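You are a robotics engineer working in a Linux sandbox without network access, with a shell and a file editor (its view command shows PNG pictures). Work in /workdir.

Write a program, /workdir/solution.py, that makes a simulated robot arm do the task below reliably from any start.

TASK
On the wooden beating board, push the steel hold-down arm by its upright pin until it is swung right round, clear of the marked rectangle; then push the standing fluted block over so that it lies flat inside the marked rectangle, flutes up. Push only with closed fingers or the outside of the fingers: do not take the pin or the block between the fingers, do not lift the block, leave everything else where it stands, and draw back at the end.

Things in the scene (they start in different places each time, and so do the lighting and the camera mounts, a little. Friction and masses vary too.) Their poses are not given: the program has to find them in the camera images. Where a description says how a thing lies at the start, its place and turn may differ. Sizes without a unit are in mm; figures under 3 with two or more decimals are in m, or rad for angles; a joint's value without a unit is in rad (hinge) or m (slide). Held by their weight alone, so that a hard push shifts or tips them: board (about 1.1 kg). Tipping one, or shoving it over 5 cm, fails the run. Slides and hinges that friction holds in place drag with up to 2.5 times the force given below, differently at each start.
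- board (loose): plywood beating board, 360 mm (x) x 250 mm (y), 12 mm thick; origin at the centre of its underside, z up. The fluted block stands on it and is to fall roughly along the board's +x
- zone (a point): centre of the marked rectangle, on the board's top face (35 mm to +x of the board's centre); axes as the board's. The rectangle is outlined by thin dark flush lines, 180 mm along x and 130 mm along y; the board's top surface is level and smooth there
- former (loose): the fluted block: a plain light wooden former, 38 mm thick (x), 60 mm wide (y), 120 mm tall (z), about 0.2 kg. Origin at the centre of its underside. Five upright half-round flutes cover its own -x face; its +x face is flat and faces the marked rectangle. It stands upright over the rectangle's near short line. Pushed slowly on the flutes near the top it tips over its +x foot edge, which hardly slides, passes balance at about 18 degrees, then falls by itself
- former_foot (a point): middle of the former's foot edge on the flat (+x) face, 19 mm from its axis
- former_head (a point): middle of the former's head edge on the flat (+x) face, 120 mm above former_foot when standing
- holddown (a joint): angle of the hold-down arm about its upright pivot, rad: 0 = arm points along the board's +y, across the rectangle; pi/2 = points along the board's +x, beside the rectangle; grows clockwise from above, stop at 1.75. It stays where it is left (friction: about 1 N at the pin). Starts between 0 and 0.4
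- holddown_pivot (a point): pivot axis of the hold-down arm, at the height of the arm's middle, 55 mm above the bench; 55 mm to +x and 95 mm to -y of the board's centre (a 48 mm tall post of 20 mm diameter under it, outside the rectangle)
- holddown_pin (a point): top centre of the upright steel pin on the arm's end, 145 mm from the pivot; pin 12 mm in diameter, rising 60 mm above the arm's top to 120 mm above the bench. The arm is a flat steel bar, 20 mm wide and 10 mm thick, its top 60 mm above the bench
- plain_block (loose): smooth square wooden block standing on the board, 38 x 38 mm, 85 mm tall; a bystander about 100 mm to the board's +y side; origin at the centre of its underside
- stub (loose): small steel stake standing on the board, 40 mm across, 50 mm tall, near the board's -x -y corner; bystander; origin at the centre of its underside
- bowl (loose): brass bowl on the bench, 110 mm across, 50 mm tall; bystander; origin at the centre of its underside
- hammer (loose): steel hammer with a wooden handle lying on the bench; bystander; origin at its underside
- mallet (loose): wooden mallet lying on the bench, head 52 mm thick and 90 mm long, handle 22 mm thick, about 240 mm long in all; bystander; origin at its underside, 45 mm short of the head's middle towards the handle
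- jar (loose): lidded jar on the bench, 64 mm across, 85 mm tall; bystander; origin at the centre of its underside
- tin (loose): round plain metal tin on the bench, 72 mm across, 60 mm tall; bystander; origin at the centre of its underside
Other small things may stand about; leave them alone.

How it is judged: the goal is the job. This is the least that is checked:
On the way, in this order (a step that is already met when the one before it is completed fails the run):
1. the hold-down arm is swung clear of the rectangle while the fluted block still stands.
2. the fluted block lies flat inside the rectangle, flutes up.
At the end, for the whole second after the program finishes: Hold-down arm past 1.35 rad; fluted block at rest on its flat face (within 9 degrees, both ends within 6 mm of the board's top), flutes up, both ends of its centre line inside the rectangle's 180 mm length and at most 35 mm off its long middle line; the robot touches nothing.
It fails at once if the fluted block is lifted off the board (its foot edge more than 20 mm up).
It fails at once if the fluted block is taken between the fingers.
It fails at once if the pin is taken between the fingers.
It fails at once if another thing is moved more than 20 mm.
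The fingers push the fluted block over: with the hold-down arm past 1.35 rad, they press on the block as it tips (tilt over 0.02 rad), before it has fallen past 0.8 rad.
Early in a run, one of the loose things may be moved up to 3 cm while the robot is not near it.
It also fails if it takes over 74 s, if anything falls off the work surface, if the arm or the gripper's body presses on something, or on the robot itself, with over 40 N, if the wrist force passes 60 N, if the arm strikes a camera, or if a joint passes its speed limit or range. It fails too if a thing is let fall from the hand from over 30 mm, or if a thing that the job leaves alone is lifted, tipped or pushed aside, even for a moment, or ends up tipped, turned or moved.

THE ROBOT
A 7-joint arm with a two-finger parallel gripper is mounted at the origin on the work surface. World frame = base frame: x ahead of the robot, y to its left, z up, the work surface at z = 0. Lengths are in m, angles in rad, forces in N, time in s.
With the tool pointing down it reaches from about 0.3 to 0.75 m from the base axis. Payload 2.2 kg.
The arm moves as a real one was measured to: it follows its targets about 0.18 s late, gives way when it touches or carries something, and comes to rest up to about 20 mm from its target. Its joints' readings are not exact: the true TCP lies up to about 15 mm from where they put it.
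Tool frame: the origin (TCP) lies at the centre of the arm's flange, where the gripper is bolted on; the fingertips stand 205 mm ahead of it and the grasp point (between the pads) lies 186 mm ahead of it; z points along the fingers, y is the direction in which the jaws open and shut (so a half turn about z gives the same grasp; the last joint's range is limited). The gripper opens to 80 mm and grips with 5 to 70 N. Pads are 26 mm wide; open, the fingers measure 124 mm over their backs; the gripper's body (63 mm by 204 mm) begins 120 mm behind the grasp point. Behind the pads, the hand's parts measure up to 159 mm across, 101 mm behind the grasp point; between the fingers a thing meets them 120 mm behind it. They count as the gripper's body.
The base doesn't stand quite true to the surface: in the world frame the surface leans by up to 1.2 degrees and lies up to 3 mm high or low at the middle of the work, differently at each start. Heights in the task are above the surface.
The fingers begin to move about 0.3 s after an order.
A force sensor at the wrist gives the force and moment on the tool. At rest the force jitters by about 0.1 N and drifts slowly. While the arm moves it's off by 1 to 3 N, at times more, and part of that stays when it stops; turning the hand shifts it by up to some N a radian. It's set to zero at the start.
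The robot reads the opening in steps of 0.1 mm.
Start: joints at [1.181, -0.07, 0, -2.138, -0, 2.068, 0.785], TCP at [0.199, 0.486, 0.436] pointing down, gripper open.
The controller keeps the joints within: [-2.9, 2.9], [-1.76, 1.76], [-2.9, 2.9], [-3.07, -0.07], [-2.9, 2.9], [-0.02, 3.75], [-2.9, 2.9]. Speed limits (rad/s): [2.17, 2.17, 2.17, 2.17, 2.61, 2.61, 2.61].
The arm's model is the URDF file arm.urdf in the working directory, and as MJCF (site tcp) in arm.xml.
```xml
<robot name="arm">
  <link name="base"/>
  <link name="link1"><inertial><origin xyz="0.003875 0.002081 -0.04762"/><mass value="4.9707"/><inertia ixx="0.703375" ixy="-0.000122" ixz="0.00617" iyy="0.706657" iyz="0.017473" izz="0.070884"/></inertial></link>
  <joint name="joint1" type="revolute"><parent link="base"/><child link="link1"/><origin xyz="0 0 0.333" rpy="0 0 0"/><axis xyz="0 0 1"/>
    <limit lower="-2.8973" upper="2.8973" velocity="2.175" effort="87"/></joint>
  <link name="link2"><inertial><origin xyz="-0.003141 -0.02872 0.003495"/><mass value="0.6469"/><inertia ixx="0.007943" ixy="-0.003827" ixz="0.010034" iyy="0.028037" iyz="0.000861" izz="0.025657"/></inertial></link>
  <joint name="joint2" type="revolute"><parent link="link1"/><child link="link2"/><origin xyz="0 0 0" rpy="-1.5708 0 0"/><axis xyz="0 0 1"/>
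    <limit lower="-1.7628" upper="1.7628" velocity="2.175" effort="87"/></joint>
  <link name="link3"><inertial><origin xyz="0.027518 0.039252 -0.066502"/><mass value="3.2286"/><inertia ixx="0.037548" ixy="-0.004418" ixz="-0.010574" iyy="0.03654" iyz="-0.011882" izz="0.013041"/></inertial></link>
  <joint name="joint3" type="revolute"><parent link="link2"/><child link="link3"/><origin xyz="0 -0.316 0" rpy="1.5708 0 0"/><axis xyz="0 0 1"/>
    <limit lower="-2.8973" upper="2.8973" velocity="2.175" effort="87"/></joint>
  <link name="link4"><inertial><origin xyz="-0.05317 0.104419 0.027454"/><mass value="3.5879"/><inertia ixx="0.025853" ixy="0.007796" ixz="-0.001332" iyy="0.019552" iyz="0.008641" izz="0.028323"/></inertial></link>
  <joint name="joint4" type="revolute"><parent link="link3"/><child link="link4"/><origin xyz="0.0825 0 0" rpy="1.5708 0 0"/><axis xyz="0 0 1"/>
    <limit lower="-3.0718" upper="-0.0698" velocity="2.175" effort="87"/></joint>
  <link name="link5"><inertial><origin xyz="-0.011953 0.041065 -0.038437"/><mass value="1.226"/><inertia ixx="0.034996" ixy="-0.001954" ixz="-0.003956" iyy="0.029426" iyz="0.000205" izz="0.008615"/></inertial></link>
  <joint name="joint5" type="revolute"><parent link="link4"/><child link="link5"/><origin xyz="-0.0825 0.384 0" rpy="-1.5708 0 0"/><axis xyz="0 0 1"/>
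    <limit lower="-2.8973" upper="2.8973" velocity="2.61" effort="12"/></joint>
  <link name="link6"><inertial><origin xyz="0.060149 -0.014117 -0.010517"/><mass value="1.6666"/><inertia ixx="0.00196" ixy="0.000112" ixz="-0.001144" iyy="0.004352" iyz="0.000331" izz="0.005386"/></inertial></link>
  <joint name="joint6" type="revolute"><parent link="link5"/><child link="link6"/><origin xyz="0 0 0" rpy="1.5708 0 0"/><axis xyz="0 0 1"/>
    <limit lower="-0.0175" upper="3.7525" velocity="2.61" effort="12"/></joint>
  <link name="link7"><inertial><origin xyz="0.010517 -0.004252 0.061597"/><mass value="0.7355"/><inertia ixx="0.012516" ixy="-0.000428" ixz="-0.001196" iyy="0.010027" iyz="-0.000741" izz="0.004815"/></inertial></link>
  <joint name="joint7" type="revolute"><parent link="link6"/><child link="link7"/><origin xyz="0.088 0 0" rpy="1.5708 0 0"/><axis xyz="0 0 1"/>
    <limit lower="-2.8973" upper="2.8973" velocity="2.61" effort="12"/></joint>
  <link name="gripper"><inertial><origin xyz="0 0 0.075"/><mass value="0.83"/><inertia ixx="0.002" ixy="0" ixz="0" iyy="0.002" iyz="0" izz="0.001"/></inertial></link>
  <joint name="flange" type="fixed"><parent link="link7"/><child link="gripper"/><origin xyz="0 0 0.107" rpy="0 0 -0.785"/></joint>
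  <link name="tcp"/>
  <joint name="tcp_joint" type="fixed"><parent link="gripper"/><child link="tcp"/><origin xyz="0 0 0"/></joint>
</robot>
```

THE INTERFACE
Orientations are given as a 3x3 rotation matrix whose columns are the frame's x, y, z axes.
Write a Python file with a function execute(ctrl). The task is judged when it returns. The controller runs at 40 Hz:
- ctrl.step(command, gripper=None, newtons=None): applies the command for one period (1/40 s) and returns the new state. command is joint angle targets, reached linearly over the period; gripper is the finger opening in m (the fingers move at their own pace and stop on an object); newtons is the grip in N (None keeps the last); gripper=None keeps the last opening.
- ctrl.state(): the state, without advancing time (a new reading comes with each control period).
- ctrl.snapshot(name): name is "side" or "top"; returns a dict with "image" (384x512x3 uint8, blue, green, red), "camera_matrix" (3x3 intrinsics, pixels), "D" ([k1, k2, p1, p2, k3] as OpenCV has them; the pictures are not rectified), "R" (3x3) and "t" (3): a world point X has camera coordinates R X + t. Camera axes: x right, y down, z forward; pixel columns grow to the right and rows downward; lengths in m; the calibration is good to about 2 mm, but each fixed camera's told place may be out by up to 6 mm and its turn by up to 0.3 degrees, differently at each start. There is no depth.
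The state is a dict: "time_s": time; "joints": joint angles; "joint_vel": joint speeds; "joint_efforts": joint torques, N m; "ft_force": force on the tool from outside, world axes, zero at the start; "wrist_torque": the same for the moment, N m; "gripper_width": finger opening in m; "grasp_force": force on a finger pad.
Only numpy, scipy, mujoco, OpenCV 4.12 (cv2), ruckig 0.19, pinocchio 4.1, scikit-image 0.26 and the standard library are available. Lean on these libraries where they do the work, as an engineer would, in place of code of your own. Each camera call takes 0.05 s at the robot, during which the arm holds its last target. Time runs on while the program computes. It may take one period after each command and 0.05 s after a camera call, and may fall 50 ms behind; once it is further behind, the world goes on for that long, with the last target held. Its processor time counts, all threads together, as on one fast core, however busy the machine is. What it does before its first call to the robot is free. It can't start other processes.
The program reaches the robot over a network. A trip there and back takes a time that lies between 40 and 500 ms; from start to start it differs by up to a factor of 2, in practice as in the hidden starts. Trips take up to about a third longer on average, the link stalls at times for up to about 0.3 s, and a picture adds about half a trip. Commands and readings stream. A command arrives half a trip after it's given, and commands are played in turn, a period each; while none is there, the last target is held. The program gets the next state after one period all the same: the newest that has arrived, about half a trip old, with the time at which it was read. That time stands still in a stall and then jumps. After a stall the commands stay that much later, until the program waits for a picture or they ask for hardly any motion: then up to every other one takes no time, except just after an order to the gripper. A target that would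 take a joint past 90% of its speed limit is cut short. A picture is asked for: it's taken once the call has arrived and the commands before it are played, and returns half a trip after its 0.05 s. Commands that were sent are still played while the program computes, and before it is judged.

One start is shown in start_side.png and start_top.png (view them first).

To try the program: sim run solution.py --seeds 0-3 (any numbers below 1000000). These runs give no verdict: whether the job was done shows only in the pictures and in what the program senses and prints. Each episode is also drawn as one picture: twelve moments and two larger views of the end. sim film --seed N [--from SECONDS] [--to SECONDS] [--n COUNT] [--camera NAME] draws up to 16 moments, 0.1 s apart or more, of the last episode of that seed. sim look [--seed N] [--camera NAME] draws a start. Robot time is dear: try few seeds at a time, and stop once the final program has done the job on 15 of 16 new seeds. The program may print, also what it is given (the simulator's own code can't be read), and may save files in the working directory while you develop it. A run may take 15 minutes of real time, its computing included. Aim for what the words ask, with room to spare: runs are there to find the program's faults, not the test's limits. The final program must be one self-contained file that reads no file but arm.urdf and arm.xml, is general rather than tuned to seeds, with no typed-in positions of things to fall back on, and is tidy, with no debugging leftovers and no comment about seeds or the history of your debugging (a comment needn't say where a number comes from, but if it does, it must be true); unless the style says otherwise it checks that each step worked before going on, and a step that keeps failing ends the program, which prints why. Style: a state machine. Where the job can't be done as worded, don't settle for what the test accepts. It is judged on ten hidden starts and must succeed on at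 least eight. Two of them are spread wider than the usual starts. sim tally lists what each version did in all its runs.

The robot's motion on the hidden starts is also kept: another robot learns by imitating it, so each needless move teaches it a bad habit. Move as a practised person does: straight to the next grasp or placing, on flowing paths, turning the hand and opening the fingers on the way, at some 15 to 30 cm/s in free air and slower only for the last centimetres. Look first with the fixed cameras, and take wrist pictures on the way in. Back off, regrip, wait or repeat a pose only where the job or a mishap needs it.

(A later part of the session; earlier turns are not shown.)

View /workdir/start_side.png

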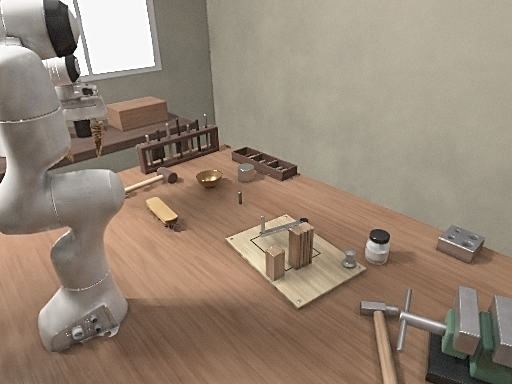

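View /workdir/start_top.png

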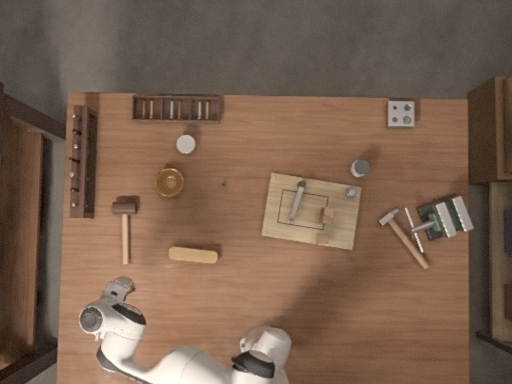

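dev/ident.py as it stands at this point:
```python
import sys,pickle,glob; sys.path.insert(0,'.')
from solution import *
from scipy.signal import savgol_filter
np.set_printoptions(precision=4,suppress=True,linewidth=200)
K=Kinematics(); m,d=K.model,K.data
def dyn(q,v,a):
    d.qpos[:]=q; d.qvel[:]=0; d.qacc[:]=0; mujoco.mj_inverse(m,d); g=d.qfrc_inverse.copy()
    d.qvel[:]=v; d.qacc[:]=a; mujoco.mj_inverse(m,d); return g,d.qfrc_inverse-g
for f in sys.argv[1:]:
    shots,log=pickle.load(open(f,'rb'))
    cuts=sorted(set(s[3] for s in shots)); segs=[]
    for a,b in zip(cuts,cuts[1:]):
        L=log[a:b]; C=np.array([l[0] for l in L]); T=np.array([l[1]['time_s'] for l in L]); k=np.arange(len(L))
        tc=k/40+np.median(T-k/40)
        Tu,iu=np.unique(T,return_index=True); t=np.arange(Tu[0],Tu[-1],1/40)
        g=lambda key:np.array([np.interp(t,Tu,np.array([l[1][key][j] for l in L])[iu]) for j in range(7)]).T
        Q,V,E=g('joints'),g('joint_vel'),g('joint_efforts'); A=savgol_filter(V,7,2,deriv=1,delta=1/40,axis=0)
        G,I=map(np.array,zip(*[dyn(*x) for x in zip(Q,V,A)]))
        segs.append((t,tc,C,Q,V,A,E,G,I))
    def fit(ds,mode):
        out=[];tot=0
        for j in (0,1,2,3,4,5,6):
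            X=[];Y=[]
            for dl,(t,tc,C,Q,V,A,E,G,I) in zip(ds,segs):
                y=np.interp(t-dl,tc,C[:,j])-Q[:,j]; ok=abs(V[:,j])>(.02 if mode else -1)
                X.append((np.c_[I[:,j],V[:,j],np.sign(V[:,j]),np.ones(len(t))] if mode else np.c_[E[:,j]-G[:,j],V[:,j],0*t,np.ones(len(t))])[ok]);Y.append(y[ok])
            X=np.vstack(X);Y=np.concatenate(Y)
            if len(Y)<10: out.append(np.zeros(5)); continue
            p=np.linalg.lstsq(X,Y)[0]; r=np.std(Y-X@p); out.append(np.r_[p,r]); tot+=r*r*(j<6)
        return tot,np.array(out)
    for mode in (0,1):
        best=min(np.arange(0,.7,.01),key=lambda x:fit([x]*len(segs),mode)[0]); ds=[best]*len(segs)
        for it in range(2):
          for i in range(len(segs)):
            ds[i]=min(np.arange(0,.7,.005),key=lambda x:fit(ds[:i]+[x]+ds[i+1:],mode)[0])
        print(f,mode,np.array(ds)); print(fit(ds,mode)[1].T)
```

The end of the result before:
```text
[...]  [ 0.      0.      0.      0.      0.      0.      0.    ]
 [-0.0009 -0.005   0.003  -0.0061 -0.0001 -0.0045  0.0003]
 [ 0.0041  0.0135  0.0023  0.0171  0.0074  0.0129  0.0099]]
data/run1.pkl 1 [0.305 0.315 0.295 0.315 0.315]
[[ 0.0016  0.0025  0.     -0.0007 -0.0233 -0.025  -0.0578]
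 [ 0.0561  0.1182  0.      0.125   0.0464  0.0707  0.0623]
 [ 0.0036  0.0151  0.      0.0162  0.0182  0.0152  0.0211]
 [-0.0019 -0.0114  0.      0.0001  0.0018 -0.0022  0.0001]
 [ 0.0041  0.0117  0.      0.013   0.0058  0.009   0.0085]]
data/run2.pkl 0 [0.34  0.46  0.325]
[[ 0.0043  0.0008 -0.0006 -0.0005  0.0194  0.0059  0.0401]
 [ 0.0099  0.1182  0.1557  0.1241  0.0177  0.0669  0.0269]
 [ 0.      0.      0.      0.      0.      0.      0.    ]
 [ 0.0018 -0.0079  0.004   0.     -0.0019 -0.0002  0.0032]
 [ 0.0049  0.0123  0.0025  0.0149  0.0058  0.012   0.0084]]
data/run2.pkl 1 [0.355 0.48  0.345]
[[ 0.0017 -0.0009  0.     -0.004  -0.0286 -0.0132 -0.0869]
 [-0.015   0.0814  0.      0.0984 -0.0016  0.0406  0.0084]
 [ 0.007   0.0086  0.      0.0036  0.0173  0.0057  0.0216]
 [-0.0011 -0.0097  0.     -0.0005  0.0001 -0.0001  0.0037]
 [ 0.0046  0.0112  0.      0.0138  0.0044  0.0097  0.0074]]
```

```bash
cd /workdir; python - <<'E'
s=open('dev/ident.py').read()
s=s[:s.index('    def fit(')]
s=s.replace("segs.append((t,tc,C,Q,V,A,E,G,I))","segs.append((t,tc,C,Q,V,A,E,G,I,np.array([jac(q) for q in Q])))").replace("for f in sys","""def jac(q):
    K.forward(q); mujoco.mj_comPos(m,d); J=np.zeros((6,7)); mujoco.mj_jacSite(m,d,J[:3],J[3:],0); return J
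for f in sys""")
s+='''    def des(dl,seg):
        t,tc,C,Q,V,A,E,G,I,J=seg
        e=np.array([np.interp(t-dl,tc,C[:,j]) for j in range(7)]).T-Q
        Mp=np.einsum('nki,nkj->nij',J[:,:3],J[:,:3]); Mr=np.einsum('nki,nkj->nij',J[:,3:],J[:,3:])
        mv=lambda M,x:np.einsum('nij,nj->ni',M,x)[...,None]
        X=np.concatenate([e[:,:,None]*np.eye(7),mv(Mp,e),mv(Mr,e),-V[:,:,None]*np.eye(7),-mv(Mp,V),-mv(Mr,V),np.ones_like(e)[:,:,None]*np.eye(7)],2)
        return X.reshape(-1,25),(E-G).ravel()
    def fit(ds):
        X,Y=map(np.concatenate,zip(*[des(a,b) for a,b in zip(ds,segs)])); p=np.linalg.lstsq(X,Y)[0]; r=(Y-X@p).reshape(-1,7)
        return r.std(),p,r.std(0)
    p0=np.r_[40,30,50,25,35,25,10,750,15,4,6,5,5,3,2,1,37,2,np.zeros(7)]
    def r0(x,seg):
        X,Y=des(x,seg); return (Y-X@p0).reshape(-1,7).std(0)
    ds=[min(np.arange(0,.7,.005),key=lambda x:r0(x,s).sum()) for s in segs]
    print(f,np.array(ds),[r0(a,b).round(2) for a,b in zip(ds,segs)])
    for it in range(2):
      for i in range(len(segs)): ds[i]=min(np.arange(0,.7,.005),key=lambda x:fit(ds[:i]+[x]+ds[i+1:])[0])
    _,p,r=fit(ds); print(np.array(ds),'\\n',p[:9].round(1),'\\n',p[9:18].round(1),'\\n',p[18:].round(2),r)
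    V,E,G,I=[np.vstack([s[i] for s in segs]) for i in (4,6,7,8)]
    for j in range(7):
        ok=abs(V[:,j])>.03
        if ok.sum()<10: continue
        X=np.c_[I[:,j],V[:,j],np.sign(V[:,j]),np.ones(len(V))][ok]; y=(E-G)[ok,j]; p=np.linalg.lstsq(X,y)[0]; print(j,p,np.std(y-X@p))
'''
open('dev/ident2.py','w').write(s)
E
python dev/ident2.py data/run[012].pkl
```

```text
data/run0.pkl [0.31 0.32 0.32] [array([0.8 , 0.47, 0.66, 1.5 , 0.11, 0.43, 0.26]), array([0.7 , 1.47, 0.9 , 1.55, 0.5 , 1.05, 0.77]), array([0.3 , 1.25, 0.28, 1.4 , 0.57, 0.4 , 0.11])]
[0.28  0.27  0.275] 
 [ 31.5  33.9  80.   16.9  36.9  22.5   9.  412.1  14.7] 
 [  3.7   6.6 -20.5   3.9   3.2   1.8   1.1  34.9   1.6] 
 [-0.39  0.12 -0.38 -0.11 -0.05 -0.02 -0.  ] [0.3458 0.2945 0.2597 0.4786 0.088  0.1114 0.0968]
0 [ 1.1418 -0.5143  0.9663 -0.6076] 0.32716040670253677
1 [ 1.1513  0.6494  1.1926 -1.5914] 0.4401951808907448
3 [ 1.2075 -0.2214  1.2005  1.0653] 0.3639502234159314
4 [1.162  0.1381 0.8031 0.076 ] 0.04914275959221121
5 [1.5584 0.3261 0.3293 0.2393] 0.1774129553727708
6 [1.7404 0.0337 0.5084 0.0162] 0.028434363119240955
data/run1.pkl [0.29  0.31  0.285 0.31  0.3  ] [array([0.99, 0.46, 0.86, 1.37, 0.14, 0.39, 0.11]), array([0.55, 1.2 , 0.82, 1.23, 0.75, 0.86, 0.88]), array([0.91, 0.9 , 0.91, 1.23, 0.67, 1.15, 0.53]), array([0.78, 1.55, 0.81, 1.5 , 0.7 , 1.03, 0.78]), array([0.37, 1.26, 0.35, 1.3 , 0.52, 0.51, 0.08])]
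[0.265 0.28  0.255 0.27  0.265] 
 [ 33.5  33.6 104.5  21.6  32.3  24.1   8.8 464.   19.7] 
 [  3.2   6.7 -31.6   4.5   2.1   1.6   0.9  34.    2. ] 
 [ 0.02  0.7  -0.14 -0.16 -0.   -0.07 -0.03] [0.4933 0.5163 0.3443 0.5817 0.1556 0.1604 0.1867]
0 [ 1.2208  0.3308  0.8381 -0.1368] 0.3569136564288503
1 [ 1.1237  0.0173  1.3335 -1.3388] 0.3823375898833726
3 [ 1.2272 -0.0933  1.2565  1.3349] 0.5321900727437809
4 [1.1967 0.126  0.8309 0.0902] 0.05773117432129398
5 [1.4575 0.327  0.3101 0.2443] 0.20484513013879238
6 [1.8384 0.0043 0.5159 0.0127] 0.04278066574520539
data/run2.pkl [0.27  0.42  0.295] [array([0.25, 0.5 , 0.12, 1.35, 0.12, 0.43, 0.24]), array([0.76, 1.75, 0.96, 1.96, 0.51, 1.02, 0.77]), array([0.27, 1.07, 0.24, 1.42, 0.52, 0.43, 0.11])]
[0.245 0.37  0.245] 
 [ 40.7  39.6  49.8  14.4  38.9  21.9  11.3 376.    9.7] 
 [ 4.5  7.9 -5.8  3.1  3.6  1.7  1.4 31.2  0.8] 
 [-0.49  0.06 -0.36 -0.1  -0.01  0.02 -0.01] [0.1582 0.5957 0.1385 0.7117 0.1749 0.1463 0.0784]
0 [ 1.124  -0.1193  0.8561 -0.5344] 0.2911896501846393
1 [ 1.165   0.6072  1.1723 -1.6108] 0.3856355013630213
3 [ 1.2283 -0.2208  1.1852  0.9956] 0.3177952108898376
4 [1.1431 0.074  0.8433 0.1001] 0.04074576566134299
5 [1.5472 0.1521 0.3934 0.2061] 0.15589458131697834
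6 [1.8979 0.0368 0.5061 0.0163] 0.026284504878917158
```

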